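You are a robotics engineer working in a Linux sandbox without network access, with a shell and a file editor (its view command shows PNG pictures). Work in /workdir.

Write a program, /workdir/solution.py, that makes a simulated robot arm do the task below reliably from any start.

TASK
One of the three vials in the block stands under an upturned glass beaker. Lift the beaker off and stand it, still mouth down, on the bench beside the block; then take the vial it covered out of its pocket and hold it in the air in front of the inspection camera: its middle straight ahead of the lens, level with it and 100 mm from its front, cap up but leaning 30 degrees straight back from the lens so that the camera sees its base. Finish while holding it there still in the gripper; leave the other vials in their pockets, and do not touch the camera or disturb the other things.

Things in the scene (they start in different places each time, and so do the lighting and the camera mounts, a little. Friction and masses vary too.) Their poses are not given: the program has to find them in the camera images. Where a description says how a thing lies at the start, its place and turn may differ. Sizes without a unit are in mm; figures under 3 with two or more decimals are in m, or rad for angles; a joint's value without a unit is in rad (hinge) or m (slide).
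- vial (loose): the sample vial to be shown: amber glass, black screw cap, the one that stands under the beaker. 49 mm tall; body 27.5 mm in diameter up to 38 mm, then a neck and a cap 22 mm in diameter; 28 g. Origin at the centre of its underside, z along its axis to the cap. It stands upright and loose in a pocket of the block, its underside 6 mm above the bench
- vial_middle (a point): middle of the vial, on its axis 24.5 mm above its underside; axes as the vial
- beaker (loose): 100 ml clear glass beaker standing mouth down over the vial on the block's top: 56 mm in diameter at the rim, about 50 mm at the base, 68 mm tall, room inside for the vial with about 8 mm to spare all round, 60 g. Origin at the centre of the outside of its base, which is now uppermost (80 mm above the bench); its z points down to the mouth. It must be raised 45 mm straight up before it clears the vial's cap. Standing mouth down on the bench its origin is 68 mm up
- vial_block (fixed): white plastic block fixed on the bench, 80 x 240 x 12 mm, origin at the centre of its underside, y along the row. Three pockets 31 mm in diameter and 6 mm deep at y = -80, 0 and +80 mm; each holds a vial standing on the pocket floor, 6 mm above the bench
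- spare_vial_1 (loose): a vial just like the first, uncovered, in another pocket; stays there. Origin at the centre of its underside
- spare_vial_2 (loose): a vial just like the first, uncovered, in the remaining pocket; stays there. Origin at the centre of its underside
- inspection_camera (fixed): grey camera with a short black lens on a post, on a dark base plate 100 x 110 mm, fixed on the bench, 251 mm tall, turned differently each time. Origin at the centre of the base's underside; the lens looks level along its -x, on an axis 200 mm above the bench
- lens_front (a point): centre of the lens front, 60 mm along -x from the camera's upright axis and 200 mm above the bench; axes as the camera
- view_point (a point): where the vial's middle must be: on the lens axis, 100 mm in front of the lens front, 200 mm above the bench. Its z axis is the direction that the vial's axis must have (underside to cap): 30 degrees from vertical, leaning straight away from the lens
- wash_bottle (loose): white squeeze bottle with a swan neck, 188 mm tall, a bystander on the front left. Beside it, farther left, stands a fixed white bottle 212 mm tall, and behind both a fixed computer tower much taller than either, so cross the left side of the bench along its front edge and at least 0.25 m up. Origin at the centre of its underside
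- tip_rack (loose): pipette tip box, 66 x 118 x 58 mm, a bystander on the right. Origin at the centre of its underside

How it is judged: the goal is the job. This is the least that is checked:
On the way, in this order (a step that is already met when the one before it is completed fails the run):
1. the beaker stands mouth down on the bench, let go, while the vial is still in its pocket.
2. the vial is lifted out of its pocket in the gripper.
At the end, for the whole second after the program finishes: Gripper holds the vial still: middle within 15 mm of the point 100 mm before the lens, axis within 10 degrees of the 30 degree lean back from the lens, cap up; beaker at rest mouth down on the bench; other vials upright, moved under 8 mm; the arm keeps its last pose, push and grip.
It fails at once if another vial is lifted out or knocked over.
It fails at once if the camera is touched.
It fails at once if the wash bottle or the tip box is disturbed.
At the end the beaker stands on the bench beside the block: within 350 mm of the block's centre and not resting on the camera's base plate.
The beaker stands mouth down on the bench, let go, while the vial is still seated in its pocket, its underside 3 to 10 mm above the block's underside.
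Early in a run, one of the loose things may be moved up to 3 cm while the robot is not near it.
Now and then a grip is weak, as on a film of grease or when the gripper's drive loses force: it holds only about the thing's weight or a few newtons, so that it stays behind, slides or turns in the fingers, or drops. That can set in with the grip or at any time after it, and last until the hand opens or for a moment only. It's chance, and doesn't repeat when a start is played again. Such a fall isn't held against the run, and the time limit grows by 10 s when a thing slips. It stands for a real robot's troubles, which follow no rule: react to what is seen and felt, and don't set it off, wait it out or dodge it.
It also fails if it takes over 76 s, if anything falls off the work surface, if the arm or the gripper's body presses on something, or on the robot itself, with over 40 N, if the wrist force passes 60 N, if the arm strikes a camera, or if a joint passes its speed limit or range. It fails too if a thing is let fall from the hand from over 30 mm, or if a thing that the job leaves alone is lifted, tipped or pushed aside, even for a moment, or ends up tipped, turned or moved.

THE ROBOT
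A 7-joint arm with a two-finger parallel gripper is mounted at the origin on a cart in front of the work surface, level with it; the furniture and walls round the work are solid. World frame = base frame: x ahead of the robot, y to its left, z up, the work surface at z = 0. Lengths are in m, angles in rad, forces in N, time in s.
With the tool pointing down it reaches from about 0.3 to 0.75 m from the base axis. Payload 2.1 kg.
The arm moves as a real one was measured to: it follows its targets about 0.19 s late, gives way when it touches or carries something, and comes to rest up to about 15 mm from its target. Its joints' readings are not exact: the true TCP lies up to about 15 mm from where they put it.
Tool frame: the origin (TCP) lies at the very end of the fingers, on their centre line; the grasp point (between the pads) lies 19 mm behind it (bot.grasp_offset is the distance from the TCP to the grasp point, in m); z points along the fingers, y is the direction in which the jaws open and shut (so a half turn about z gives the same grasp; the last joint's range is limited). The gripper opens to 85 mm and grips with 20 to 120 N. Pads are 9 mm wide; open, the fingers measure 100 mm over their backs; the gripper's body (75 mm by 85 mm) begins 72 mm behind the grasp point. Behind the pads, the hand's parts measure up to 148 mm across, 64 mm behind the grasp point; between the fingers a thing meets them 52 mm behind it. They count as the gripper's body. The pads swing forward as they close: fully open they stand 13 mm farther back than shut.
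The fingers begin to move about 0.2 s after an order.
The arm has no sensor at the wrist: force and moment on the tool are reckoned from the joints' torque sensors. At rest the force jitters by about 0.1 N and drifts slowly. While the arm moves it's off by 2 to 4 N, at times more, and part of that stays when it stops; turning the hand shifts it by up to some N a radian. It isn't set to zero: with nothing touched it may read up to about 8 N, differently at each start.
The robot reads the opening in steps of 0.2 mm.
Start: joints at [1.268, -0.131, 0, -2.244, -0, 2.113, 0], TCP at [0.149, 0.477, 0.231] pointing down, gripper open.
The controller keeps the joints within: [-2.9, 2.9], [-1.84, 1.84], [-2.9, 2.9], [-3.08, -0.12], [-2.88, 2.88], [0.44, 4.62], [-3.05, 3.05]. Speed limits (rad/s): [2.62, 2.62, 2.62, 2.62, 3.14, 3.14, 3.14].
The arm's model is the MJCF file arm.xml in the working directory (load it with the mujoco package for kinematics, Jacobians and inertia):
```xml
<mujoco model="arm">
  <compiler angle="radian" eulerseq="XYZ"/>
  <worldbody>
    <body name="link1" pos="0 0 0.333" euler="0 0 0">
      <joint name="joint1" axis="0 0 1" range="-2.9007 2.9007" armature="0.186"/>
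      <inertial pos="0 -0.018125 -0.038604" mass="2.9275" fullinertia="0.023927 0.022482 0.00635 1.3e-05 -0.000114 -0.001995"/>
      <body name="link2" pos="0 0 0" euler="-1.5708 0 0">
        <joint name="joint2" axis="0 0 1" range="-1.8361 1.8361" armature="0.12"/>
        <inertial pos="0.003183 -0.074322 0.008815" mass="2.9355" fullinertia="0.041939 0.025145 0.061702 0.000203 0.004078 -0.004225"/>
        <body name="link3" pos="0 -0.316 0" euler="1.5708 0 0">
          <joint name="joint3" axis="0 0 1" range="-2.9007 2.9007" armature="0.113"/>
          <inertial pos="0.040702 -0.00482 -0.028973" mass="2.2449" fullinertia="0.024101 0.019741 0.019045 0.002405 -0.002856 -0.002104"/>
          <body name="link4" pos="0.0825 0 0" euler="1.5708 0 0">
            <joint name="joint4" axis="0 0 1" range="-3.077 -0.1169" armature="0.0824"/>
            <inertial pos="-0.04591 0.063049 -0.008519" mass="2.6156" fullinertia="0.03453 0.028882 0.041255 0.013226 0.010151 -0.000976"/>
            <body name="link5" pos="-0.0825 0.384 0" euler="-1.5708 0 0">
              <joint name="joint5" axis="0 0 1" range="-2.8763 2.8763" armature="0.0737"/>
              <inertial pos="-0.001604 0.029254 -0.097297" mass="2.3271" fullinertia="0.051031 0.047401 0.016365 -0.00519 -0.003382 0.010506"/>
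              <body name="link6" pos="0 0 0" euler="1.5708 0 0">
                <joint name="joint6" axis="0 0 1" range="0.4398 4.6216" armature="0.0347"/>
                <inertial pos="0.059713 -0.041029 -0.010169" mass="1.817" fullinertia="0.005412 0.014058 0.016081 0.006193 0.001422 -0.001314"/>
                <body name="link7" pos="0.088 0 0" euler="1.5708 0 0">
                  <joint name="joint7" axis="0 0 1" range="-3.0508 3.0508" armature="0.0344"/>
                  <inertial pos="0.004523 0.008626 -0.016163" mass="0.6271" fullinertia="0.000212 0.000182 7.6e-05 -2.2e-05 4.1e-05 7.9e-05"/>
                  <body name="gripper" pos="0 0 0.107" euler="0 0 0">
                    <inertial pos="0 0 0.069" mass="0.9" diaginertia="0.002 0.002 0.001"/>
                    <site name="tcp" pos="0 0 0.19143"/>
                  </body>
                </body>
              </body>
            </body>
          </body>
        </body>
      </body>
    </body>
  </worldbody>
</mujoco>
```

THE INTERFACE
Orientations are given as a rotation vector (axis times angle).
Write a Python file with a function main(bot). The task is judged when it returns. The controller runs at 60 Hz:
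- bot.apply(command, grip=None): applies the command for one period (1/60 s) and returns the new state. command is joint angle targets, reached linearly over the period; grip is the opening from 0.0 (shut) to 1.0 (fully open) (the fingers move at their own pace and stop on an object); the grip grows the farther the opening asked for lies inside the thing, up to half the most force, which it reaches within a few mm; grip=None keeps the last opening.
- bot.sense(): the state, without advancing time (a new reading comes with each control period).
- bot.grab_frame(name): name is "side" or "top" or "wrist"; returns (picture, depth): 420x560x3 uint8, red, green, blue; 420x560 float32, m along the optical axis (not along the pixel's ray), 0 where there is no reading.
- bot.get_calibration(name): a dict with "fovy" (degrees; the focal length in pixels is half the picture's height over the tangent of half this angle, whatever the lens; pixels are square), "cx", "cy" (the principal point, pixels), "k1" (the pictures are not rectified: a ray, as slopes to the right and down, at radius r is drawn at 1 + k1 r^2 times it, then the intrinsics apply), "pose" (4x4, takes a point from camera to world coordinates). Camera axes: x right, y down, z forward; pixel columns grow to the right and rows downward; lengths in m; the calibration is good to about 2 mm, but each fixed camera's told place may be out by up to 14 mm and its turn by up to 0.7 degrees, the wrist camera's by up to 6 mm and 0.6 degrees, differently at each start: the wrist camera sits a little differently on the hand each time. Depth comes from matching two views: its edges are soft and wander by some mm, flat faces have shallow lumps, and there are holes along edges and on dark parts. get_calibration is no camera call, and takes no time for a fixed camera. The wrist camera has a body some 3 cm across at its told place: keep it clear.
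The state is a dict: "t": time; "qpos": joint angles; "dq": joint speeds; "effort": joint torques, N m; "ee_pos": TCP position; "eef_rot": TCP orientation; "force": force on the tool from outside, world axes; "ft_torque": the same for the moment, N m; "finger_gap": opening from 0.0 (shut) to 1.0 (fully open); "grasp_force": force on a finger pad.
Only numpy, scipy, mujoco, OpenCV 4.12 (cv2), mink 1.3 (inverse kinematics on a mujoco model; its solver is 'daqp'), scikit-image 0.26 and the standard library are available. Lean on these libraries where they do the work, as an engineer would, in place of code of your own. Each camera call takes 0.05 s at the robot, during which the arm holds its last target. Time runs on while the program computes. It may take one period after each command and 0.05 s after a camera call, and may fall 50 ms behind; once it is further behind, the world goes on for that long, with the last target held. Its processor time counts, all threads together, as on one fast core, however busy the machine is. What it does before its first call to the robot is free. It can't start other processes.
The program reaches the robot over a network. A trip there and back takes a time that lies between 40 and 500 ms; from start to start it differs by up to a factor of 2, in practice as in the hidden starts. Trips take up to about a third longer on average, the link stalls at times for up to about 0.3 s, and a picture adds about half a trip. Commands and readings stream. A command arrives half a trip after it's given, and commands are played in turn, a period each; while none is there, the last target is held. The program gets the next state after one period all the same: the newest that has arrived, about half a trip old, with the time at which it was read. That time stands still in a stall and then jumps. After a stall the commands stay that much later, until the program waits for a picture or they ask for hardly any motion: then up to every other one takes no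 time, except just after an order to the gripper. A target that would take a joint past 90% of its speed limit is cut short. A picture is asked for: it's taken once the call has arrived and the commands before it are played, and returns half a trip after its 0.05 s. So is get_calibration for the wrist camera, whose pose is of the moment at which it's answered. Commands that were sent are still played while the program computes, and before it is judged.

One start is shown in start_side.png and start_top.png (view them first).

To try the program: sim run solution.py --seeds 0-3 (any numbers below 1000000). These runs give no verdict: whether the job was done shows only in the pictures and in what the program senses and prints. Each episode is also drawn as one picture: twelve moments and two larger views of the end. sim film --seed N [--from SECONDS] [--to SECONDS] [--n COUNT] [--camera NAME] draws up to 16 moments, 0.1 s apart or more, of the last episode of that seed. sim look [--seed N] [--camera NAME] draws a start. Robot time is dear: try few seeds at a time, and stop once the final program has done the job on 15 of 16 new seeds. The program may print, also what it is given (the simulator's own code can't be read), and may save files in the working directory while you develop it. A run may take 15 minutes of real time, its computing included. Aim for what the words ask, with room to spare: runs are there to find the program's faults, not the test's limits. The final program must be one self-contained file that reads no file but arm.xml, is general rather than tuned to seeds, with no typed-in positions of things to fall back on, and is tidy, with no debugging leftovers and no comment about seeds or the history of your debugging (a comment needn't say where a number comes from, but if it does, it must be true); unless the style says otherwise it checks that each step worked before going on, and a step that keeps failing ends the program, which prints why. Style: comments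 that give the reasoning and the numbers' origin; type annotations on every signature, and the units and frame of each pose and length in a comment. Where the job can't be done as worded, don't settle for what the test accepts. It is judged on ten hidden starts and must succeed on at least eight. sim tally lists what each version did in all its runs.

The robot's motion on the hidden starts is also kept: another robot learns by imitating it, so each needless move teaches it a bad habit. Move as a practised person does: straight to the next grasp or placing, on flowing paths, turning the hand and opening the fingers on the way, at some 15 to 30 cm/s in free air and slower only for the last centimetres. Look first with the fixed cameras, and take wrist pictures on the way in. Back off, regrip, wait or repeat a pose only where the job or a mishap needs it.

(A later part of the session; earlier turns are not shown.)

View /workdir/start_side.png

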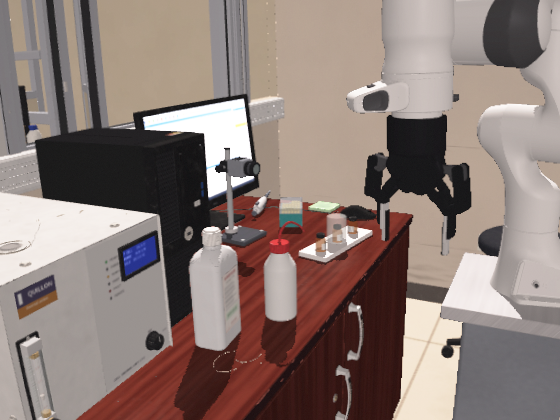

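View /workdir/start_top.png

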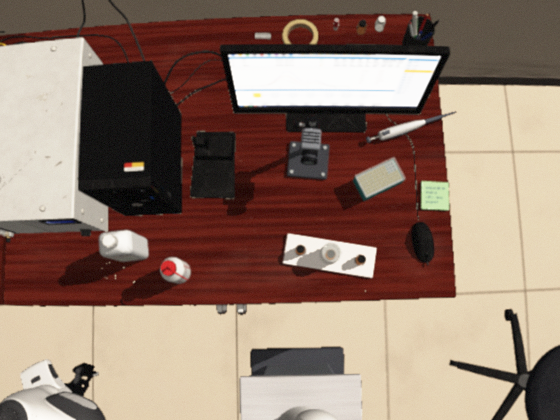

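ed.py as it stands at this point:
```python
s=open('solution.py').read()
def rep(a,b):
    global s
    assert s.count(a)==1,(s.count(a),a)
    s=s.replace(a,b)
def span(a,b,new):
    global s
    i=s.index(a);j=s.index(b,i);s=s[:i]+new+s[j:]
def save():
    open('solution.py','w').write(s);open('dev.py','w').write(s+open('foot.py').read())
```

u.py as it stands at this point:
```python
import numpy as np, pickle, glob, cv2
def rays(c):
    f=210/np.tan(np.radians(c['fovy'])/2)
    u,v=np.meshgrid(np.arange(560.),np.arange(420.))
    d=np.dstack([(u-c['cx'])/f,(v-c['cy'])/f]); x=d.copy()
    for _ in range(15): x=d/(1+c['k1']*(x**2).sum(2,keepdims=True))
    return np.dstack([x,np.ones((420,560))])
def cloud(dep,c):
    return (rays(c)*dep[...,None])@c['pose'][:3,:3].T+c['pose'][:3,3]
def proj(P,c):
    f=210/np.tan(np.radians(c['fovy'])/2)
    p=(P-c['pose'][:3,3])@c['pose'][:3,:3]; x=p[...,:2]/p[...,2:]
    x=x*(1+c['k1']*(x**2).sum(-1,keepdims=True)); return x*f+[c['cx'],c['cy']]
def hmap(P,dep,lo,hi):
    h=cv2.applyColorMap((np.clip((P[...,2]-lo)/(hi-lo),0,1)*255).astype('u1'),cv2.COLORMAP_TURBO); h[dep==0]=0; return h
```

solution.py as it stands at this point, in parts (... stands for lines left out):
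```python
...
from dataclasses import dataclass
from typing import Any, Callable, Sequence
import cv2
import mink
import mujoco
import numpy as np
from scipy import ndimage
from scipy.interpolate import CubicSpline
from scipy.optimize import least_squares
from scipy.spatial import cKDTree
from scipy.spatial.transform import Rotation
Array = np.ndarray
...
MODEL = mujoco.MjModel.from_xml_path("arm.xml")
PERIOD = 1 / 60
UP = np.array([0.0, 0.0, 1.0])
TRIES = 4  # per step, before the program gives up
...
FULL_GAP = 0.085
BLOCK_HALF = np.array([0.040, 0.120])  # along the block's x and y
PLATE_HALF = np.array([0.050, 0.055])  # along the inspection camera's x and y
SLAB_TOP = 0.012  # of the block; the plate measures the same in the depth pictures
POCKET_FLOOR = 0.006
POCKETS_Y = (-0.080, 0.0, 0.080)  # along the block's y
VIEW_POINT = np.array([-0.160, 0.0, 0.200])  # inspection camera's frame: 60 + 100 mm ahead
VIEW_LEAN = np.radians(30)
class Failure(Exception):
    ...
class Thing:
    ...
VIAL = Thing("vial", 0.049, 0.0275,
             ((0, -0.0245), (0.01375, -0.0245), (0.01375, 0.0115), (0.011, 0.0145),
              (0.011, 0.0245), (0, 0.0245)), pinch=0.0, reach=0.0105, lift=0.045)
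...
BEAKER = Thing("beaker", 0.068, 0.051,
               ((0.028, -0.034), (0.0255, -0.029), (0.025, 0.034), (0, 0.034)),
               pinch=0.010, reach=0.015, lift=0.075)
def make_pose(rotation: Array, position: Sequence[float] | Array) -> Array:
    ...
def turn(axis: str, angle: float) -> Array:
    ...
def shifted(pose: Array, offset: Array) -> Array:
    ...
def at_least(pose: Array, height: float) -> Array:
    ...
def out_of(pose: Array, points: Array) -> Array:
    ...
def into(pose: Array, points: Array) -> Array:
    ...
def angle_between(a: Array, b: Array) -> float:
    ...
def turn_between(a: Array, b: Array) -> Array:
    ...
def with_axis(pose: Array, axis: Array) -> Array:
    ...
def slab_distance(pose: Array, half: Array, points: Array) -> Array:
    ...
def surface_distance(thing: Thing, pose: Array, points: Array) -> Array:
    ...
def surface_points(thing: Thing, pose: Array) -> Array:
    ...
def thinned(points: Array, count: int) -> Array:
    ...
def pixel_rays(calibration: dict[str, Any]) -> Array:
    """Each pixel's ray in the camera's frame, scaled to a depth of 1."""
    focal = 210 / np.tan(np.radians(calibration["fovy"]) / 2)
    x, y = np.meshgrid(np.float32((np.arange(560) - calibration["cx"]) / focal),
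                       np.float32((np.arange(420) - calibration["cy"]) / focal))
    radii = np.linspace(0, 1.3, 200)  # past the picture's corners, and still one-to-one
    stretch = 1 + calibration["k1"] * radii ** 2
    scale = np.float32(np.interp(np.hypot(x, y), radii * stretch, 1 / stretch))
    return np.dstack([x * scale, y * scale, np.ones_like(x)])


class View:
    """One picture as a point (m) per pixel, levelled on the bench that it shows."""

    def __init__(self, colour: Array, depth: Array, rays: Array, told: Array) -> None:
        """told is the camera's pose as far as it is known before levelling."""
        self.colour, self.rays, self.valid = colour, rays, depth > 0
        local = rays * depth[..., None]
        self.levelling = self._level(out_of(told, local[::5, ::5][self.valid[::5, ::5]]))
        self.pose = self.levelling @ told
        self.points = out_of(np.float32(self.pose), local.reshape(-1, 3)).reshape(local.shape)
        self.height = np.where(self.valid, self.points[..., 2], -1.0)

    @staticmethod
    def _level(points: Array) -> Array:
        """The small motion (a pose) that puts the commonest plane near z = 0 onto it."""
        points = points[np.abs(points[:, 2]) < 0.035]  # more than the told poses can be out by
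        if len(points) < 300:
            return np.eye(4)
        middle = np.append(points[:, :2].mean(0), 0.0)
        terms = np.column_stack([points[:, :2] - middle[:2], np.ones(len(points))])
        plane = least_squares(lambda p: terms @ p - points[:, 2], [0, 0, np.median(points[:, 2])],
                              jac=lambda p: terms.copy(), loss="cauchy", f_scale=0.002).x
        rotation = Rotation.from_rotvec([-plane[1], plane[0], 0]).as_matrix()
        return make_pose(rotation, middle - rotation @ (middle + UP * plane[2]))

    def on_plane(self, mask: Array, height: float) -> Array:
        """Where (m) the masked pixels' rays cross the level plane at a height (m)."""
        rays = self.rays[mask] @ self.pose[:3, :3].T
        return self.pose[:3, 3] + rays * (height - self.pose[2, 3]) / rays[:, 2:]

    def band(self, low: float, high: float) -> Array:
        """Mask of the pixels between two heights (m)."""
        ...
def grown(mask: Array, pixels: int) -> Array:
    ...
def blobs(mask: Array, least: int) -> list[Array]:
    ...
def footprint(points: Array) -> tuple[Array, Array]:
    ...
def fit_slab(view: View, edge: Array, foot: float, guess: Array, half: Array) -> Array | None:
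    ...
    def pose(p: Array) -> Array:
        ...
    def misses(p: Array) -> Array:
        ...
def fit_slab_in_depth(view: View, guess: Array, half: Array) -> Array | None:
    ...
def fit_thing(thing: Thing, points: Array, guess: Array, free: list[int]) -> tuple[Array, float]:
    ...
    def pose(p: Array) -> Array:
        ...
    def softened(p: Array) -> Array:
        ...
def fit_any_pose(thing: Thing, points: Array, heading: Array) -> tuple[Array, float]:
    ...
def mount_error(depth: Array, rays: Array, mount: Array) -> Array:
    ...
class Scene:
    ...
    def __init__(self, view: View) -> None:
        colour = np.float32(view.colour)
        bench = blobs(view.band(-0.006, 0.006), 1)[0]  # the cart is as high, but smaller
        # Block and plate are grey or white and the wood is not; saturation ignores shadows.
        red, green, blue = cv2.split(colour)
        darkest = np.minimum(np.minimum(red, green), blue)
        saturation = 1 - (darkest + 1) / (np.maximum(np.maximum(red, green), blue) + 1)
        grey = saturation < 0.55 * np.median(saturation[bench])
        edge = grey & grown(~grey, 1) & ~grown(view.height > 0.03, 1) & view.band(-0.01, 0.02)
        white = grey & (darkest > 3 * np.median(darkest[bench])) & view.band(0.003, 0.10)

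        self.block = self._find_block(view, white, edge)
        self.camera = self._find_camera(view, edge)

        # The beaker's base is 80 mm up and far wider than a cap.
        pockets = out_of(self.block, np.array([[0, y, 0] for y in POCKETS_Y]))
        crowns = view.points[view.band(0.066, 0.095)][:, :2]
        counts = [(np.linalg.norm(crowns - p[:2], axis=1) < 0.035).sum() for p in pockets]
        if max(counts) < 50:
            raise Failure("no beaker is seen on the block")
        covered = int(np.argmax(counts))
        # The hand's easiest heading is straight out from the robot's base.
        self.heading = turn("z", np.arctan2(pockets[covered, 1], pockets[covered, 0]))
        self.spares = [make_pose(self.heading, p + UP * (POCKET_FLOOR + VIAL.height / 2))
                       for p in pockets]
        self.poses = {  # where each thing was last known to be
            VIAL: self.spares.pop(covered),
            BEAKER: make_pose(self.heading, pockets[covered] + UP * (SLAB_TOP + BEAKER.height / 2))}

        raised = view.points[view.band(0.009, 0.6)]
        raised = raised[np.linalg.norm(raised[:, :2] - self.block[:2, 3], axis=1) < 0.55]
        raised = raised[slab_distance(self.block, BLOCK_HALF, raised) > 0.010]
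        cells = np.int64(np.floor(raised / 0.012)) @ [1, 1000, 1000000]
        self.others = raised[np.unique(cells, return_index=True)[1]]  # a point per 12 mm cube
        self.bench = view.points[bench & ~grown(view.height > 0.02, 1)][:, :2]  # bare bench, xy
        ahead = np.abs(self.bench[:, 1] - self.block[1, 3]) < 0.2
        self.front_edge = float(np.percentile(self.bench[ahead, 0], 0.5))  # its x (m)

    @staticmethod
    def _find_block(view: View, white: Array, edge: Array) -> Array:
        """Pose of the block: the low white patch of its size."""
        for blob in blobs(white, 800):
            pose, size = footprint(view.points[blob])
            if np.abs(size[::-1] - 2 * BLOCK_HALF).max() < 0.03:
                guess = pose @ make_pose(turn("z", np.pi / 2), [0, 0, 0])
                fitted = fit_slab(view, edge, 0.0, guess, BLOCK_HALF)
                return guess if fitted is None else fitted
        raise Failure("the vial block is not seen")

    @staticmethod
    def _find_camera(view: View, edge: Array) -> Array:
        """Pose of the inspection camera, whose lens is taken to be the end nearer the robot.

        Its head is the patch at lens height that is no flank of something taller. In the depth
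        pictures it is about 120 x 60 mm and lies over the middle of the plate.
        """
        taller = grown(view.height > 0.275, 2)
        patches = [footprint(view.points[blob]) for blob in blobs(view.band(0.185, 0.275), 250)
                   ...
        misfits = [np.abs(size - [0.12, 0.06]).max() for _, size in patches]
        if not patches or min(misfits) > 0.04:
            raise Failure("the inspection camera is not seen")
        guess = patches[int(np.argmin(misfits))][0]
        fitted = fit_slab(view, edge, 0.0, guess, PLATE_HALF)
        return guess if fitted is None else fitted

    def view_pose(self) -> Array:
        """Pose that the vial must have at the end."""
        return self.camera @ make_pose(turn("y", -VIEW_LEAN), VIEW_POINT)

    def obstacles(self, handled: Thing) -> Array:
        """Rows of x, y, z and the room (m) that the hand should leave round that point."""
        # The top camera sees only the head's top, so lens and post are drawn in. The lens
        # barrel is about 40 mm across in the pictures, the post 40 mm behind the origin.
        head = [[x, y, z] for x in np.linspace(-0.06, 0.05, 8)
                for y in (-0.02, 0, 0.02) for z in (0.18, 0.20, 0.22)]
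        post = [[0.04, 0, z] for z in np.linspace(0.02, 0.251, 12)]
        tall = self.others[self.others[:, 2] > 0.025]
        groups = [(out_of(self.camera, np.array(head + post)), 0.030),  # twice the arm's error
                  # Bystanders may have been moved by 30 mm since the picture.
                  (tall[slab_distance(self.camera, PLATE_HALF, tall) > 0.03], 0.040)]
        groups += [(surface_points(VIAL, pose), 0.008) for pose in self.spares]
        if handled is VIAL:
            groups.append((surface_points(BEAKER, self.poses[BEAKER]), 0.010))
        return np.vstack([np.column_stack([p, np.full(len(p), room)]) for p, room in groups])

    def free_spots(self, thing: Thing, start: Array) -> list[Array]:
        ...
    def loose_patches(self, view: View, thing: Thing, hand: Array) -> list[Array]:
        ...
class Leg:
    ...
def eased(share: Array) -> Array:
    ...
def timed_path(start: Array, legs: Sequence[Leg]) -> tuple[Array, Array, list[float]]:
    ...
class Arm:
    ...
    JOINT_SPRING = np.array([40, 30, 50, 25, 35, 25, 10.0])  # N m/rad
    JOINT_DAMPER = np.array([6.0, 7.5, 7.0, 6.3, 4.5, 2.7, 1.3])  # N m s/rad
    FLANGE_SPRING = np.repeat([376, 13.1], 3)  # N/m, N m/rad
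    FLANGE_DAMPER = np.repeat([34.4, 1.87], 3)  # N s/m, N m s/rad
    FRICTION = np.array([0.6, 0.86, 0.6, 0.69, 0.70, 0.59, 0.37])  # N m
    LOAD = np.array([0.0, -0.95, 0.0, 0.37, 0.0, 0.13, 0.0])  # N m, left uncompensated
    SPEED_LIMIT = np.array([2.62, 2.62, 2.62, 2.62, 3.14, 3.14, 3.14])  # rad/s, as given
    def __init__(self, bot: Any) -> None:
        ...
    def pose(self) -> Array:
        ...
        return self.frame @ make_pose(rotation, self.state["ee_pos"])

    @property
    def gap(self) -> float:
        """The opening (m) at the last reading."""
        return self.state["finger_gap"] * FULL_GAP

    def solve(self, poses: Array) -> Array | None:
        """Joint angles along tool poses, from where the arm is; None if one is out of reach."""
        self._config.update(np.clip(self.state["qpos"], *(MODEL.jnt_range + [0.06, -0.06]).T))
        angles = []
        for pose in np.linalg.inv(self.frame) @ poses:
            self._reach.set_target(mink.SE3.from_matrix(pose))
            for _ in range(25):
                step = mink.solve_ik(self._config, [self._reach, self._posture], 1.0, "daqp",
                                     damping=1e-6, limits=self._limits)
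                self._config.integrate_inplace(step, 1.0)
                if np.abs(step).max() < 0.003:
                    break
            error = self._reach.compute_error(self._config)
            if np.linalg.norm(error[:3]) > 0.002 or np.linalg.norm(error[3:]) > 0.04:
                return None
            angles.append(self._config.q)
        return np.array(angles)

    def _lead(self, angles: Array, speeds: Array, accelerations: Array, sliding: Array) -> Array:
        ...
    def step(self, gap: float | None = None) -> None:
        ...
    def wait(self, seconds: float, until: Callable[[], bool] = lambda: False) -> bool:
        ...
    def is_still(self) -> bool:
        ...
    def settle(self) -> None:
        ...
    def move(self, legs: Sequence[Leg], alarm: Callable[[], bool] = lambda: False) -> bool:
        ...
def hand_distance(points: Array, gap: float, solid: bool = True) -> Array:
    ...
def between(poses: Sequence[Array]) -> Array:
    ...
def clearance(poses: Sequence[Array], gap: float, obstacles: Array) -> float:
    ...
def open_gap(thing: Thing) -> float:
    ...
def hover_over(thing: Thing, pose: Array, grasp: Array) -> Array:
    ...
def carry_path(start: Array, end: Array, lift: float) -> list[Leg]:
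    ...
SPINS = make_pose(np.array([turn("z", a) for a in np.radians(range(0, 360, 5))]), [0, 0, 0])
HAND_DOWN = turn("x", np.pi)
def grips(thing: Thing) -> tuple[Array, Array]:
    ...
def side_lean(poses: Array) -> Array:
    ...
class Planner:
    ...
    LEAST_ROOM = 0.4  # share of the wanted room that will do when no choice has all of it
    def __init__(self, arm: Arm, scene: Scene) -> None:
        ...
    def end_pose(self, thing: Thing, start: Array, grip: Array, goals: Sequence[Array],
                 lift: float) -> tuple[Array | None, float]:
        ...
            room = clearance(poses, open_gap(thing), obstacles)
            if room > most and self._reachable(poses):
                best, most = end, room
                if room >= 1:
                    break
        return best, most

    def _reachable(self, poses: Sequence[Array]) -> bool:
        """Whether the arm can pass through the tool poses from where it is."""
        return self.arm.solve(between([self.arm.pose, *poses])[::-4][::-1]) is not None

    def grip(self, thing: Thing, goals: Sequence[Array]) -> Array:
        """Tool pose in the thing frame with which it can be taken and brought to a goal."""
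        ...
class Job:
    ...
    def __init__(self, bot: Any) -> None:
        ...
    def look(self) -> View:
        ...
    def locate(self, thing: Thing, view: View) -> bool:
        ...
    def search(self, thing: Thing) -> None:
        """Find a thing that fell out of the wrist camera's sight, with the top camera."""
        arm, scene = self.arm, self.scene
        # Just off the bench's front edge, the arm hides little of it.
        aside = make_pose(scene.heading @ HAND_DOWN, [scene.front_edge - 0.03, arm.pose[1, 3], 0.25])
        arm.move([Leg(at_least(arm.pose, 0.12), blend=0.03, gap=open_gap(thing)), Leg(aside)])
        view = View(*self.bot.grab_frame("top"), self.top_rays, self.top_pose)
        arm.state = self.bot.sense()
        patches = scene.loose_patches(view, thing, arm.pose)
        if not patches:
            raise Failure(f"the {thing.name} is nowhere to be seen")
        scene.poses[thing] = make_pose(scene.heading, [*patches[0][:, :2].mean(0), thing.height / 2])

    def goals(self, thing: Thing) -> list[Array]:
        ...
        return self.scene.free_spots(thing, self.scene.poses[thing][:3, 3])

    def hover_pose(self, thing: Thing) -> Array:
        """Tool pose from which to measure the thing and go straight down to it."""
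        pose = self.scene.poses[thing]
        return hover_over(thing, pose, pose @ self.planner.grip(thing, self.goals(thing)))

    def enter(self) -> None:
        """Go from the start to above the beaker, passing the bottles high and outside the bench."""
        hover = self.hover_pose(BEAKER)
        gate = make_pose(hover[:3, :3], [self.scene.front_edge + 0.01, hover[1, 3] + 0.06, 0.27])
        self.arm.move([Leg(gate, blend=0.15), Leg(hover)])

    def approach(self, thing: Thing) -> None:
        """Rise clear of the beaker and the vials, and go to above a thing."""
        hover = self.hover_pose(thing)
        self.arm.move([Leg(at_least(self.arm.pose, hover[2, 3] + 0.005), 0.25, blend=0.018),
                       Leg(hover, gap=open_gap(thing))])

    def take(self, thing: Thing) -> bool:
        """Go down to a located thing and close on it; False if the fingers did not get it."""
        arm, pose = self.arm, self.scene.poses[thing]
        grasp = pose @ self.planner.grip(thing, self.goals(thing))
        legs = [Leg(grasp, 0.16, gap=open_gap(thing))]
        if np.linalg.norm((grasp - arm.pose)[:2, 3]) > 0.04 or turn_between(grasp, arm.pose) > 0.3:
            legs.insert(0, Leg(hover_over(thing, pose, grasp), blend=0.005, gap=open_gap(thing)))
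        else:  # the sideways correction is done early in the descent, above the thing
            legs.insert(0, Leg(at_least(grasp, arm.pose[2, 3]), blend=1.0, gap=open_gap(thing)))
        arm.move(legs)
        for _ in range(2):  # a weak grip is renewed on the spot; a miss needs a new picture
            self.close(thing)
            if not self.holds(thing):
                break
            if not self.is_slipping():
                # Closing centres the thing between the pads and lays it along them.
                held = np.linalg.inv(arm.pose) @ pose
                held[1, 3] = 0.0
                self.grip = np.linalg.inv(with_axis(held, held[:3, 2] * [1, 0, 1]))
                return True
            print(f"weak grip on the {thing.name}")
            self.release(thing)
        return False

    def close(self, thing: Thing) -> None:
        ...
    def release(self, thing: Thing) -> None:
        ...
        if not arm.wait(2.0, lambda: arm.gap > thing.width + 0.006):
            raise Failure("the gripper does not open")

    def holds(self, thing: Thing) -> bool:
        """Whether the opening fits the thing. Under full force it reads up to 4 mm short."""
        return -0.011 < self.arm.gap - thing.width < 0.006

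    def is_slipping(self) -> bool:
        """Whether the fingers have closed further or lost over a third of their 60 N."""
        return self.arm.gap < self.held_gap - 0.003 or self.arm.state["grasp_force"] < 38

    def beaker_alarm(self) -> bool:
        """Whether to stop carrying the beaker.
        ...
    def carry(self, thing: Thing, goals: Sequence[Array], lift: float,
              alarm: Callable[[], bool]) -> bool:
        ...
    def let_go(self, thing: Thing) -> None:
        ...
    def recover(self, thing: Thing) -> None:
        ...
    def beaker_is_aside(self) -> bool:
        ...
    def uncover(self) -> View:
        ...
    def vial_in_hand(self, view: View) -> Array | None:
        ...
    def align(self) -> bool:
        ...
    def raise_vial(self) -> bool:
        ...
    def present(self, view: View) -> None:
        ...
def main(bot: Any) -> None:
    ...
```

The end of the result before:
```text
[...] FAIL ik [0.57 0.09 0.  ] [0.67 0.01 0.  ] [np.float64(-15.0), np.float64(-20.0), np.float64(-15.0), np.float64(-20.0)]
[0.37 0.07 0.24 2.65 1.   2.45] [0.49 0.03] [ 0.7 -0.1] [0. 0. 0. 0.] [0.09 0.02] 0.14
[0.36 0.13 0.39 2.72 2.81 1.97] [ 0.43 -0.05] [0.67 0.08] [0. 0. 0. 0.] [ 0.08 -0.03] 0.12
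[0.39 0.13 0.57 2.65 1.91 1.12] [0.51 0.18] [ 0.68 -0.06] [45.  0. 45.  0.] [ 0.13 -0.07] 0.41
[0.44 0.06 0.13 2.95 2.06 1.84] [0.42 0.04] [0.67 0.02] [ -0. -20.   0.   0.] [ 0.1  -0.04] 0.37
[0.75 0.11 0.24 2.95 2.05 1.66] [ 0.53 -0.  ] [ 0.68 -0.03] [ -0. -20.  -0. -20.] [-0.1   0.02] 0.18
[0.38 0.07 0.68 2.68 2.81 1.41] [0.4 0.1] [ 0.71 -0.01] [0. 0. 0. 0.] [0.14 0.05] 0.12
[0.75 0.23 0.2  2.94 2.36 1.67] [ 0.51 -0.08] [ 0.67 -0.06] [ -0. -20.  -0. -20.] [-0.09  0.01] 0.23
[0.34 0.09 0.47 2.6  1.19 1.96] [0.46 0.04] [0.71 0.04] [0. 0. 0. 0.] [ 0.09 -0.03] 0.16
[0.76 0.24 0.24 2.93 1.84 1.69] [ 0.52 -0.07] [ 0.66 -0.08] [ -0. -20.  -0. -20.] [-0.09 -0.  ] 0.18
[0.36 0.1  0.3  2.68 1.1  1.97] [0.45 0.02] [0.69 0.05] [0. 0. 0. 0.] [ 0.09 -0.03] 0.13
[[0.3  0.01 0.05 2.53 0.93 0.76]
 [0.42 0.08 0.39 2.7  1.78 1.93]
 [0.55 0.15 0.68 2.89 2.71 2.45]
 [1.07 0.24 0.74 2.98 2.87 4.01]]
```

```bash
cd /workdir; cat > e3.py <<'E'
from ed import *
rep('''    def solve(self, poses: Array) -> Array | None:
        """Joint angles along tool poses, from where the arm is; None if one is out of reach."""''','''    def solve(self, poses: Array, tolerance: float = 0.005) -> Array | None:
        """Joint angles along tool poses, from where the arm is.

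        None if a pose is missed by more than the tolerance (m), where 0.02 rad count as 1 mm.
        """''')
rep("np.linalg.norm(error[:3]) > 0.002 or np.linalg.norm(error[3:]) > 0.04","max(np.linalg.norm(error[:3]), np.linalg.norm(error[3:]) / 20) > tolerance")
rep("[::-4][::-1]) is not None","[::-4][::-1], 0.002) is not None")
save()
E
python e3.py;  OPENBLAS_NUM_THREADS=1 python k.py | grep -E "FAIL|0.57 0.09|^ ?\[\[| \[0.* [0-9.]*\]\]$"; for s in 11-12 16 25; do sim run dev.py --seeds $s; done
```

```text
[1.59 0.73 2.4  2.82 1.1  2.02] [0.57 0.09] [0.67 0.01] [-15. -20. -15. -20.] [-0.11 -0.03] 0.22
[[0.3  0.01 0.05 2.53 0.93 0.76]
seed 11: ran (14.52 s, 0.25 s of it while the program computed)
  peaks (forces smoothed over 0.04 s; joint_speed as a share of its limit): {'wrist_N': 9.79, 'joint_speed': 0.4}
  printed:
     3.5 look err [ 1.  -0.1  0.7] 0.2deg gap 85.1 F 0 pics 2
         locate beaker True [450.2  68.1  46. ] [  0.   0. 100.]
     5.3 close err [1.7 0.1 1.1] 0.2deg gap 50.3 F 52 pics 2
     8.1 release err [1.8 0.1 2.2] 0.3deg gap 57.0 F 0 pics 2
     9.8 look err [ 0.8 -1.1  0.2] 0.2deg gap 49.5 F 0 pics 3
         locate beaker True [391.8 160.3  34. ] [  0.   0. 100.]
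         locate vial True [451.2  68.3  30.5] [  0.   0. 100.]
     11.4 close err [ 1.3 -0.5  0.9] 0.2deg gap 23.6 F 61 pics 3
     13.1 look err [-0.3 -1.2 -0.6] 0.2deg gap 23.6 F 59 pics 4
     13.1 vial_in_hand err [-0.3 -1.2 -0.6] 0.2deg gap 23.6 F 59 pics 4 [-2.3 -0.  -9. ] [   2.1   -0.  -100. ] [-1.2 -0.  -9.6] [   0.2   -0.  -100. ]
    vial 2.5 mm and 1.7 degrees from its place
    d/r_33498.pkl
seed 12: ran (14.75 s, 0.33 s of it while the program computed)
  peaks (forces smoothed over 0.04 s; joint_speed as a share of its limit): {'wrist_N': 9.04, 'joint_speed': 0.44}
  printed:
     3.2 look err [ 1.1 -0.1  1. ] 0.2deg gap 85.1 F 0 pics 2
         locate beaker True [466.8 190.8  46. ] [  0.   0. 100.]
     4.9 close err [ 1.8 -0.1  1.1] 0.3deg gap 50.3 F 50 pics 2
     7.4 release err [ 0.8 -0.8 -0.4] 0.1deg gap 59.4 F 0 pics 2
     9.0 look err [ 0.9 -0.2  0.2] 0.2deg gap 49.5 F 0 pics 3
         locate beaker True [561.4 188.2  34. ] [  0.   0. 100.]
         locate vial True [468.4 189.1  30.5] [  0.   0. 100.]
     10.7 close err [1.2 0.  1.1] 0.2deg gap 23.5 F 61 pics 3
     13.3 look err [-0.8  0.  -0.8] 0.3deg gap 23.5 F 60 pics 4
     13.3 vial_in_hand err [-0.8  0.  -0.8] 0.3deg gap 23.5 F 60 pics 4 [-2.6  0.  -8.6] [   1.   -0. -100.] [-1.1  0.  -9.4] [   0.2   -0.  -100. ]
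    vial 3.0 mm and 0.3 degrees from its place
    d/r_33880.pkl
seed 11 drawn, picture: /workdir/pics/film_21_11.png
seed 12 drawn, picture: /workdir/pics/film_21_12.png
2 run
seed 16: ran (15.27 s, 0.28 s of it while the program computed)
  peaks (forces smoothed over 0.04 s; joint_speed as a share of its limit): {'wrist_N': 15.7, 'joint_speed': 0.53}
  printed:
     4.3 look err [ 0.  -0.5  0.1] 0.1deg gap 85.1 F 0 pics 2
         locate beaker True [560.2  -9.2  46. ] [  0.   0. 100.]
     5.9 close err [ 0.8 -0.8  1.3] 0.1deg gap 49.8 F 66 pics 2
     8.6 release err [ 2.4 -0.7  5.3] 0.5deg gap 60.4 F 0 pics 2
     10.3 look err [ 0.7 -1.1  0.1] 0.1deg gap 49.5 F 0 pics 3
         locate beaker True [469.4 -14.1  34. ] [  0.   0. 100.]
         locate vial True [560.8  -6.9  30.5] [  0.   0. 100.]
     12.0 close err [ 1.  -0.8  1. ] 0.0deg gap 23.3 F 59 pics 3
     13.8 look err [ 0.2 -0.6 -1.7] 0.3deg gap 23.3 F 59 pics 4
     13.8 vial_in_hand err [ 0.2 -0.6 -1.7] 0.3deg gap 23.3 F 59 pics 4 [-2.4 -0.  -9.6] [ 35.1  -0.  -93.6] [ -1.2  -0.  -10. ] [ 34.2  -0.  -94. ]
    vial 6.2 mm and 1.0 degrees from its place
    d/r_33001.pkl
seed 16 drawn, picture: /workdir/pics/film_22_16.png
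1 run
seed 25: ran (14.84 s, 0.17 s of it while the program computed)
  peaks (forces smoothed over 0.04 s; joint_speed as a share of its limit): {'wrist_N': 9.53, 'joint_speed': 0.43}
  printed:
     4.1 look err [ 1.  -0.2  0.6] 0.2deg gap 85.1 F 0 pics 2
         locate beaker True [456.5 -52.6  46. ] [  0.   0. 100.]
     5.7 close err [ 1.9 -0.6  1.1] 0.2deg gap 50.3 F 57 pics 2
     8.4 release err [ 2.9 -0.2  2.8] 0.3deg gap 57.4 F 0 pics 2
     10.1 look err [ 0.8 -0.5  0.3] 0.2deg gap 49.5 F 0 pics 3
         locate beaker True [400.7  29.4  34. ] [  0.   0. 100.]
         locate vial True [457.1 -51.4  30.5] [  0.   0. 100.]
     11.7 close err [ 1.5 -0.2  1.2] 0.2deg gap 23.1 F 61 pics 3
     13.4 look err [-0.2  0.5 -0.6] 0.2deg gap 23.1 F 60 pics 4
     13.4 vial_in_hand err [-0.2  0.5 -0.6] 0.2deg gap 23.1 F 60 pics 4 [-2.5 -0.  -8.8] [   1.8    0.  -100. ] [-1.5  0.  -9.3] [   0.3    0.  -100. ]
    vial 1.8 mm and 1.2 degrees from its place
    d/r_34148.pkl
seed 25 drawn, picture: /workdir/pics/film_23_25.png
1 run
```

```bash
cd /workdir; cat > v6.py <<'E'
import pickle,sys
from solution import *
from u import proj
rows=[]
for f in sys.argv[1:]:
    L,F,M=pickle.load(open(f'd/r_{f}.pkl','rb'));_,im,dep,c,s,_=F[0];sc=Scene(View(im,dep,pixel_rays(c),c['pose']))
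    _,im,dep,c,s,_=F[-1];tp=lambda s:make_pose(Rotation.from_rotvec(s['eef_rot']).as_matrix(),s['ee_pos'])
    v=View(im,dep,pixel_rays(c),tp(s)@np.linalg.inv(tp(F[0][4]))@c['pose']);cam=fit_slab_in_depth(v,sc.camera,PLATE_HALF);cam=fit_slab_in_depth(v,cam,PLATE_HALF)
    I=(255*(im[...,::-1]/255)**.6).astype('u1').copy();a=np.linspace(0,6.28,24)
    for P in (np.c_[0*a-.06,.018*np.cos(a),.2+.018*np.sin(a)],np.array([[x,y,.012] for x in(-.05,.05) for y in(-.055,.055)])):
        for u in proj(out_of(cam,P),{**c,'pose':v.pose}): cv2.circle(I,tuple(u.round().astype(int)),1,(0,255,0),-1)
    rows.append(np.hstack([F[1][1][...,::-1],F[2][1][...,::-1],I]))
cv2.imwrite('a.png',np.vstack(rows))
E
python v6.py 33498 33880 33001 34148
```

View /workdir/a.png

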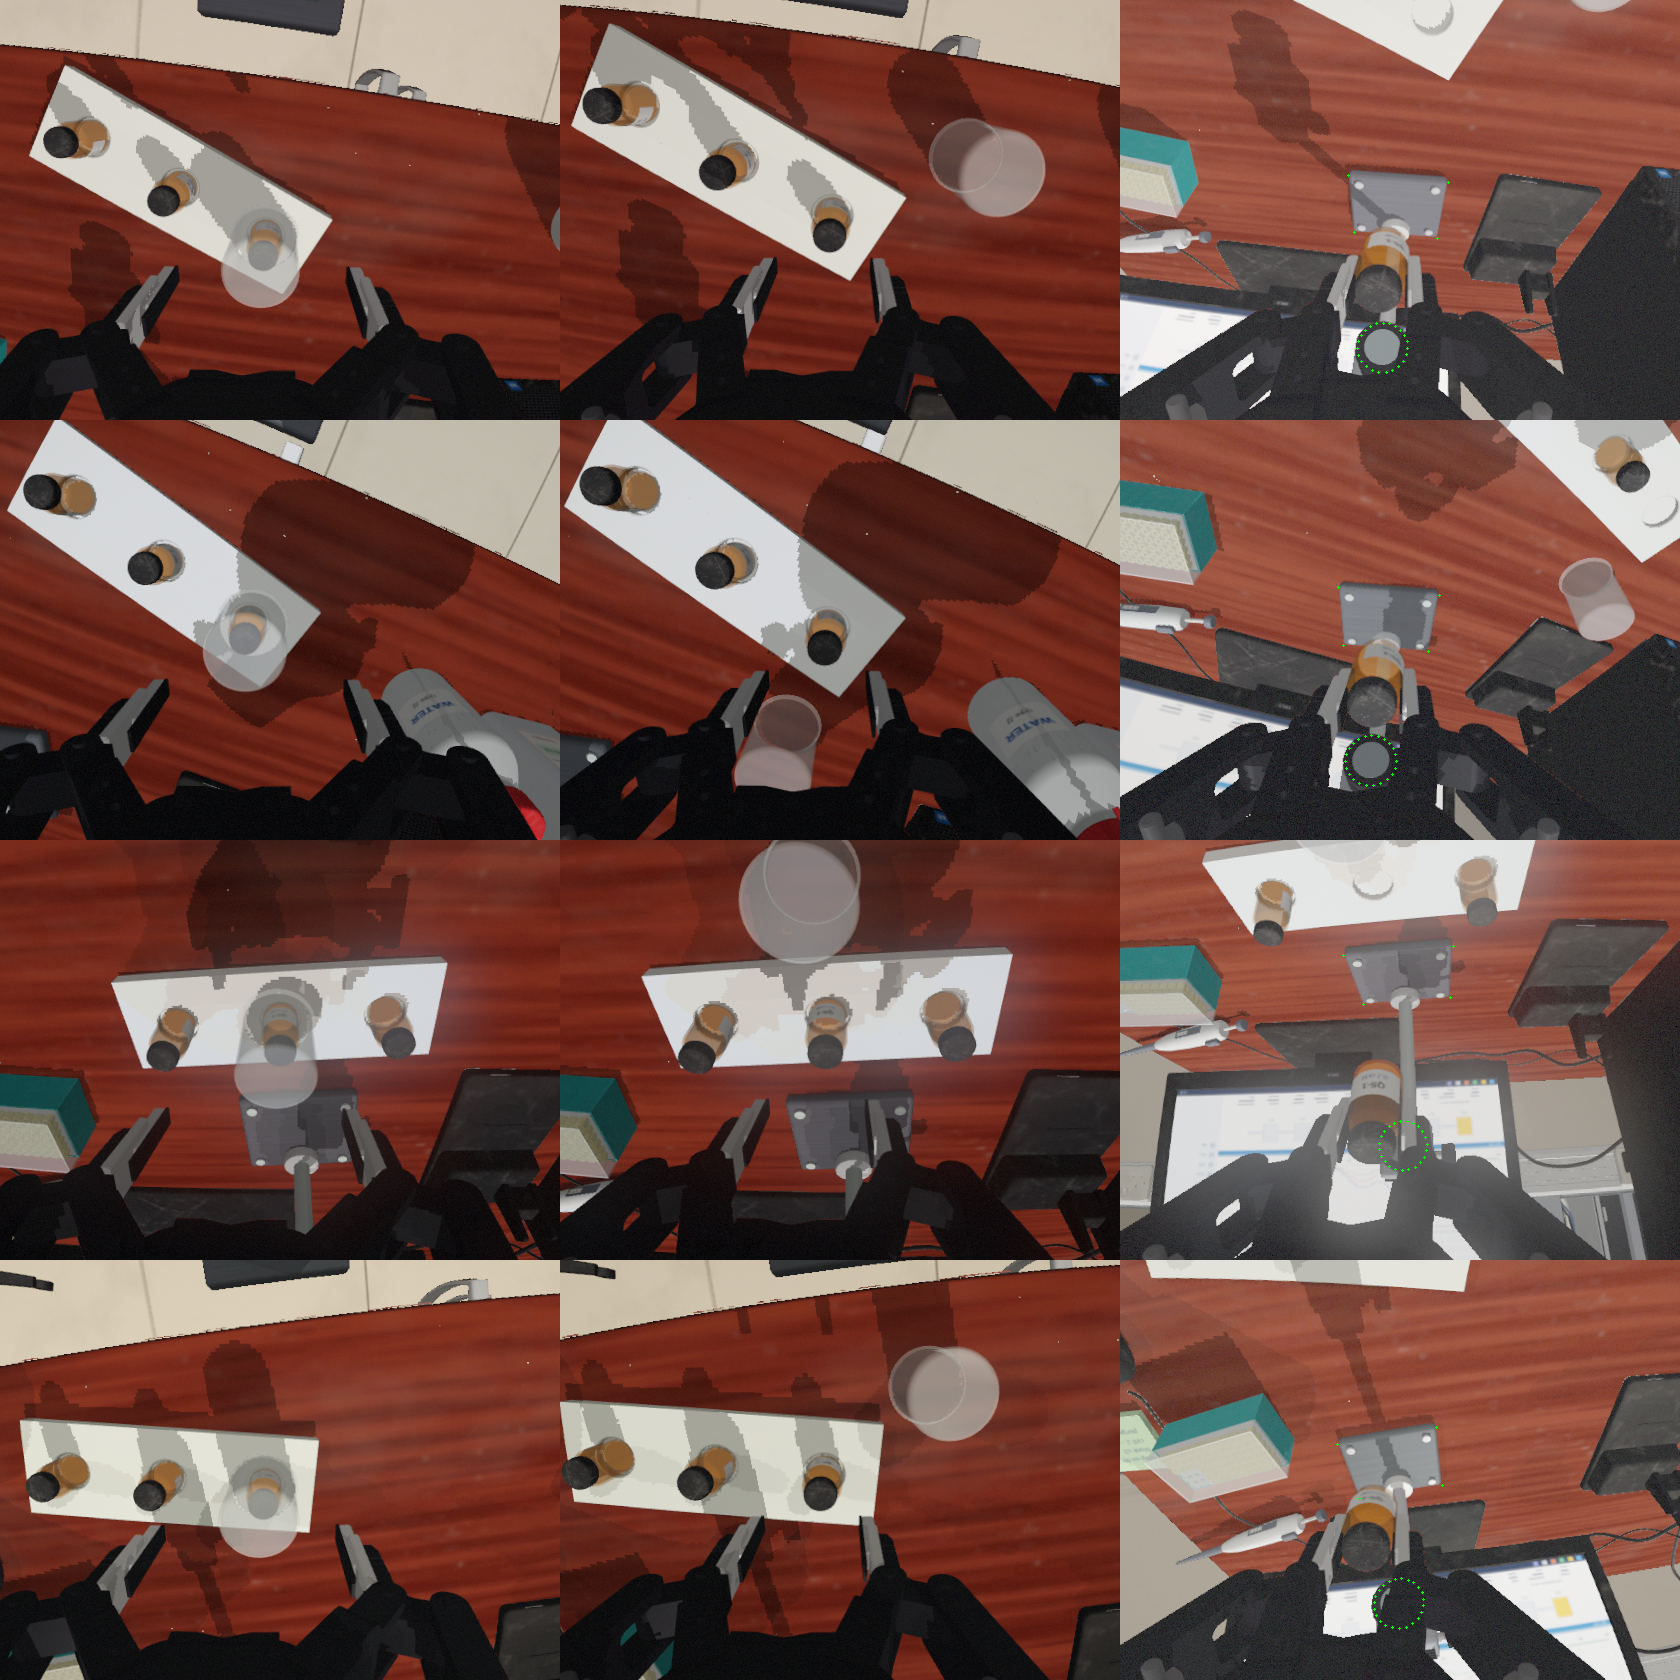

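```bash
cd /workdir; cat > e4.py <<'E'
from ed import *
rep("        self.bench = view.points[bench","        self.necks = self._find_necks(view)\n        self.bench = view.points[bench")
rep("    def view_pose(self)",'''    @staticmethod
    def _find_necks(view: View) -> Array:
        """Points (m) that the wash bottle's neck may occupy; it is too thin to give depth.

        In the side picture the cap ends about 150 mm up and the neck reaches about 65 mm out
        from it. Its direction is not measured, so the whole ring is kept clear.
        """
        taller = grown(view.height > 0.195, 3)
        caps = [view.points[blob].mean(0) for blob in blobs(view.band(0.125, 0.195), 60)
                if not (blob & taller).any()]
        return np.array([[cap[0] + radius * np.cos(a), cap[1] + radius * np.sin(a), z]
                         for cap in caps for a in np.arange(20) * np.pi / 10
                         for radius, z in ((0.065, 0.155), (0.040, 0.188))]).reshape(-1, 3)

    def view_pose(self)''')
rep("tall) > 0.03], 0.040)]","tall) > 0.03], 0.040),\n                  (self.necks, 0.015)]")
span("    def enter(self)","    def take(",'''    def enter(self) -> None:
        """Go from the start to above the beaker, passing the bottles high and outside the bench."""
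        hover = self.hover_pose(BEAKER)
        gates = [make_pose(hover[:3, :3], [self.scene.front_edge, hover[1, 3] + left, 0.28])
                 for left in (0.05, 0.0, -0.05, -0.10)]
        self.arm.move(self.planner.route(BEAKER, [[Leg(gate, blend=0.13), Leg(hover)] for gate in gates]))

    def travel(self, thing: Thing, end: Array) -> None:
        """Rise clear of beaker and vials, then go to a tool pose, opening for a thing on the way."""
        start = self.arm.pose
        rise = [Leg(at_least(start, 0.095), 0.25, blend=0.018)] if start[2, 3] < 0.085 else []
        last = Leg(end, gap=open_gap(thing))
        # If the straight way is too near the lens or the bottle, it bows towards the robot.
        middle = at_least(make_pose(end[:3, :3], (start + end)[:3, 3] / 2), 0.12)
        bows = [[]] + [[Leg(shifted(middle, -back * self.scene.heading[:, 0]), blend=0.05)]
                       for back in (0.05, 0.10)]
        self.arm.move(self.planner.route(thing, [rise + bow + [last] for bow in bows]))

    def approach(self, thing: Thing) -> None:
        """Go with an empty hand to above a thing."""
        self.travel(thing, self.hover_pose(thing))

''')
span("        aside = make_pose(","        view = View(*self.bot.grab_frame(\"top\")",'''        self.travel(thing, make_pose(HAND_DOWN, [scene.front_edge - 0.06, scene.camera[1, 3], 0.25]))
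''')
rep("    def _reachable(",'''    def route(self, thing: Thing, paths: Sequence[Sequence[Leg]]) -> Sequence[Leg]:
        """The first path that keeps the empty hand clear of all that is tall, or else the best."""
        obstacles = self.scene.obstacles(thing)
        obstacles = obstacles[obstacles[:, 2] > 0.09]
        start, gap = self.arm.pose, max(self.arm.gap, open_gap(thing))
        # No path can have more room than there is at its ends.
        enough = min(1.0, *(0.9 * clearance([pose], gap, obstacles)
                            for pose in (start, paths[0][-1].pose)))
        rooms = []
        for path in paths:
            rooms.append(clearance(timed_path(start, path)[1], gap, obstacles))
            if rooms[-1] >= enough:
                break
        return paths[int(np.argmax(rooms))]

    def _reachable(''')
save()
E
python e4.py
cat > drop.py <<'E'

_mv=Arm.move;_done=[]
def _m(a,legs,alarm=lambda:False):
    nm=getattr(alarm,'__name__','')
    if nm==WHICH and not _done:
        def al():
            if not _done and COND(a,legs): _done.append(1);a.step(a.gap+.009);print('FORCED DROP',a.pose[:3,3]*1000)
            elif _done:
                _done.append(1)
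                if len(_done)==16:a.step(.0125 if WHICH=='is_slipping' else .036)
            return alarm()
        return _mv(a,legs,al)
    return _mv(a,legs,alarm)
Arm.move=_m
E
(cat solution.py; echo "WHICH='is_slipping';COND=lambda a,l:a.pose[2,3]>.10"; cat drop.py foot.py) > devv.py
(cat solution.py; echo "WHICH='beaker_alarm';COND=lambda a,l:a.legs_begun>=2 and np.linalg.norm((a.pose-l[0].pose)[:2,3])>.003"; cat drop.py foot.py) > devb.py
sim run devv.py --seeds 12-14 | grep -v "release err"; sim run devb.py --seeds 8-9| grep -v "release err"
```

```text
seed 12: ran (26.61 s, 0.46 s of it while the program computed)
  peaks (forces smoothed over 0.04 s; joint_speed as a share of its limit): {'wrist_N': 9.67, 'joint_speed': 0.49}
  printed:
     3.3 look err [1.5 0.1 1.4] 0.2deg gap 85.1 F 0 pics 2
         locate beaker True [466.8 190.5  46. ] [  0.   0. 100.]
     5.0 close err [ 1.9 -0.1  1.5] 0.3deg gap 49.8 F 65 pics 2
     9.1 look err [ 0.8 -0.1  0.1] 0.2deg gap 49.5 F 0 pics 3
         locate beaker True [561.7 188.2  34. ] [  0.   0. 100.]
         locate vial True [468.5 189.   30.5] [  0.   0. 100.]
     10.8 close err [1.1 0.5 1.3] 0.2deg gap 23.5 F 60 pics 3
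     10.8-11.3 move aborted 0.026021545667447306 5.646072505332995 [470.5 189.1  40.6]
    the vial slipped
     14.2 look err [ 0.7 -1.   0.3] 0.2deg gap 49.5 F 0 pics 4
         locate vial True [470.  187.6  30.5] [  0.   0. 100.]
     15.9 close err [0.4 2.9 1.5] 0.3deg gap 23.3 F 61 pics 4
    FORCED DROP [471.6 188.3 105.2]
     15.9-17.3 move aborted 0.029787822014051522 0.0 [502.7 103.9 144.5]
    the vial slipped
     19.4 look err [ 1.2 -1.2  0.5] 0.2deg gap 49.5 F 0 pics 5
         locate vial True [455.6 142.9  29.9] [  0.   0. 100.]
     21.9 close err [-0.3  0.6  1. ] 0.1deg gap 23.5 F 62 pics 5
     24.2 look err [-0.5  0.2 -0.7] 0.2deg gap 23.5 F 61 pics 6
     24.2 vial_in_hand err [-0.5  0.2 -0.7] 0.2deg gap 23.5 F 61 pics 6 [ 0.8 -0.  -8.9] [  -0.8    0.  -100. ] [-0.4 -0.  -9.5] [   0.1    0.  -100. ]
    vial 28.3 mm and 0.6 degrees from its place
     25.1 look err [-1.  -0.4 -1. ] 0.3deg gap 23.5 F 61 pics 7
     25.1 vial_in_hand err [-1.  -0.4 -1. ] 0.3deg gap 23.5 F 61 pics 7 [ 0.9 -0.  -8.8] [  -0.9    0.  -100. ] [ 0.8 -0.  -8.9] [  -0.8    0.  -100. ]
    vial 2.4 mm and 0.3 degrees from its place
    d/r_33880.pkl
seed 13: ran (20.62 s, 0.28 s of it while the program computed)
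  peaks (forces smoothed over 0.04 s; joint_speed as a share of its limit): {'wrist_N': 9.7, 'joint_speed': 0.54}
  printed:
     3.9 look err [ 0.9 -0.2  0.6] 0.2deg gap 85.1 F 0 pics 2
         locate beaker True [477.4   5.8  46. ] [  0.   0. 100.]
     5.5 close err [ 2.1 -0.2  1.8] 0.3deg gap 50.0 F 64 pics 2
     5.5-6.0 move aborted 0.05101592505854801 7.720561507771322 [480.3   5.2  65.8]
    the beaker slipped
     7.7 look err [ 0.3 -0.6  0.3] 0.2deg gap 72.9 F 0 pics 3
         locate beaker True [477.7   3.7  46. ] [  0.   0. 100.]
     9.3 close err [ 2.  -0.   1.2] 0.2deg gap 50.3 F 55 pics 3
     13.5 look err [ 0.8 -0.8  0.2] 0.2deg gap 49.5 F 0 pics 4
         locate beaker True [423.7 -84.9  34. ] [  0.   0. 100.]
         locate vial True [479.1   8.3  30.5] [  0.   0. 100.]
     15.3 close err [ 1.6 -0.4  1.2] 0.3deg gap 23.1 F 60 pics 4
    FORCED DROP [482.6   6.1 104.3]
     15.3-16.8 move aborted 0.032184543325526935 0.0 [540.5 -39.3 190. ]
    the vial slipped
     16.9-17.2 move aborted 0.012497189695550354 0.0 [542.9 -42.8 193.3]
     19.2 look err [ 0.8 -1.2  0.6] 0.2deg gap 49.5 F 0 pics 5
         locate vial True [506.3 -86.1  12.3] [-75.9 -65.1  -2.3]
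    Stopped: the vial cannot be taken without touching something
    d/r_36206.pkl
seed 14: ran (47.7 s, 0.82 s of it while the program computed)
  peaks (forces smoothed over 0.04 s; joint_speed as a share of its limit): {'wrist_N': 7.75, 'joint_speed': 0.65}
  printed:
     3.7 look err [ 0.2 -0.5  0.3] 0.1deg gap 85.1 F 0 pics 2
         locate beaker True [546.5 179.7  46. ] [  0.   0. 100.]
     5.3 close err [ 1.5 -0.3  1.4] 0.2deg gap 50.0 F 65 pics 2
     9.4 look err [ 1.2 -1.6  0.4] 0.2deg gap 49.5 F 0 pics 3
         locate beaker True [472.5 118.6  34. ] [  0.   0. 100.]
         locate vial True [545.3 176.6  30.5] [  0.   0. 100.]
     11.1 close err [ 1.3 -0.9  0.9] 0.2deg gap 23.1 F 60 pics 3
    FORCED DROP [547.4 174.1 102.7]
     11.1-12.5 move aborted 0.029616627634660424 0.0 [551.1  93.7 138.6]
    the vial slipped
     14.5 look err [ 1.1 -1.6  0.4] 0.2deg gap 49.5 F 0 pics 4
         locate vial True [671.5 154.4  11.1] [-94.8 -20.2 -24.5]
     19.8 close err [ 1.  -0.8  1.5] 0.5deg gap 22.9 F 60 pics 4
     19.8-20.2 move aborted 0.026363934426229512 0.6031622586306185 [679.5 156.2   5.2]
    the vial slipped
     22.6 look err [ 1.4 -1.4 -0.6] 0.6deg gap 49.5 F 0 pics 5
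         locate vial True [648.3 170.4  12.1] [-96.8 -24.8  -2.5]
     39.9 close err [0.5 1.5 4.5] 0.1deg gap 22.9 F 60 pics 5
     43.8 look err [ 0.9  0.8 -2.5] 0.6deg gap 22.9 F 59 pics 6
     43.8 vial_in_hand err [ 0.9  0.8 -2.5] 0.6deg gap 22.9 F 59 pics 6 [-1.2 -0.  -6.7] [-86.5   0.  -50.2] [-3.  -0.  -7.3] [-86.6   0.  -50.1]
    vial 18.9 mm and 1.2 degrees from its place
     44.6 look err [ 1.  -0.3 -1.8] 0.4deg gap 22.9 F 59 pics 7
     44.6 vial_in_hand err [ 1.  -0.3 -1.8] 0.4deg gap 22.9 F 59 pics 7 [-1.5 -0.  -6.8] [-86.7   0.  -49.8] [-1.2 -0.  -6.7] [-86.5   0.  -50.2]
    vial 15.3 mm and 2.3 degrees from its place
     45.5 look err [ 1.1 -0.  -1.7] 0.4deg gap 22.9 F 59 pics 8
     45.5 vial_in_hand err [ 1.1 -0.  -1.7] 0.4deg gap 22.9 F 59 pics 8 [-1.4 -0.  -6.7] [-86.8   0.  -49.6] [-1.5 -0.  -6.8] [-86.7   0.  -49.8]
    vial 9.7 mm and 0.8 degrees from its place
     46.2 look err [ 1.3 -0.4 -2. ] 0.4deg gap 22.9 F 59 pics 9
     46.2 vial_in_hand err [ 1.3 -0.4 -2. ] 0.4deg gap 22.9 F 59 pics 9 [-1.3 -0.  -6.7] [-86.9   0.  -49.5] [-1.4 -0.  -6.7] [-86.8   0.  -49.6]
    vial 6.3 mm and 0.3 degrees from its place
    d/r_33699.pkl
seed 12 drawn, picture: /workdir/pics/film_26_12.png
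seed 13 drawn, picture: /workdir/pics/film_26_13.png
seed 14 drawn, picture: /workdir/pics/film_26_14.png
3 run
seed 8: ran (18.22 s, 0.33 s of it while the program computed)
  peaks (forces smoothed over 0.04 s; joint_speed as a share of its limit): {'wrist_N': 9.27, 'joint_speed': 0.29}
  printed:
     3.4 look err [-0.  -0.8  0.5] 0.2deg gap 85.1 F 0 pics 2
         locate beaker True [458.3 171.1  46. ] [  0.   0. 100.]
     5.0 close err [ 2.  -0.1  1.2] 0.3deg gap 50.3 F 52 pics 2
    FORCED DROP [458.4 166.7 114.9]
     5.0-6.6 move aborted 0.04913278688524591 0.0 [406.6  85.7 108.2]
    the beaker slipped
     8.5 look err [ 0.9 -0.5  0.2] 0.3deg gap 72.9 F 0 pics 3
         locate beaker True [408.8  84.5  34.3] [  0.   0. 100.]
         locate vial True [460.8 172.7  30.5] [  0.   0. 100.]
     10.6 close err [0.6 0.2 1.7] 0.2deg gap 23.5 F 61 pics 3
     10.6-11.0 move aborted 0.02653512880562061 0.42805191955721966 [461.3 173.   25.4]
    the vial slipped
     13.0 look err [ 0.8 -0.6  0.4] 0.2deg gap 49.5 F 0 pics 4
         locate vial True [462.4 173.3  30.5] [  0.   0. 100.]
     14.6 close err [-0.7  0.2  0.9] 0.2deg gap 23.6 F 62 pics 4
     16.8 look err [ 0.1 -0.8 -0.6] 0.3deg gap 23.6 F 61 pics 5
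     16.8 vial_in_hand err [ 0.1 -0.8 -0.6] 0.3deg gap 23.6 F 61 pics 5 [ 0.3  0.  -9. ] [   1.   -0. -100.] [-0.   0.  -9.6] [   0.   -0. -100.]
    vial 1.7 mm and 1.2 degrees from its place
    d/r_33712.pkl
seed 9: ran (12.0 s, 0.22 s of it while the program computed)
  peaks (forces smoothed over 0.04 s; joint_speed as a share of its limit): {'wrist_N': 8.6, 'joint_speed': 0.42}
  printed:
     5.1 look err [ 0.2 -1.1  0.4] 0.1deg gap 85.1 F 0 pics 2
         locate beaker True [ 507.1 -186.    46. ] [  0.   0. 100.]
     6.8 close err [ 1.6 -0.7  1.3] 0.2deg gap 49.5 F 65 pics 2
    FORCED DROP [ 505.6 -189.7  114.3]
     6.8-8.4 move aborted 0.048790398126463706 0.0 [ 424.3 -252.4  104.8]
    the beaker slipped
     10.5 look err [ 0.2 -0.7 -0.2] 0.2deg gap 72.9 F 0 pics 3
         locate beaker True [ 493.6 -270.9   28. ] [ 68.9 -72.5  -1.6]
    Stopped: the beaker cannot be taken without touching something
    d/r_34109.pkl
seed 8 drawn, picture: /workdir/pics/film_28_8.png
seed 9 drawn, picture: /workdir/pics/film_28_9.png
2 run
```

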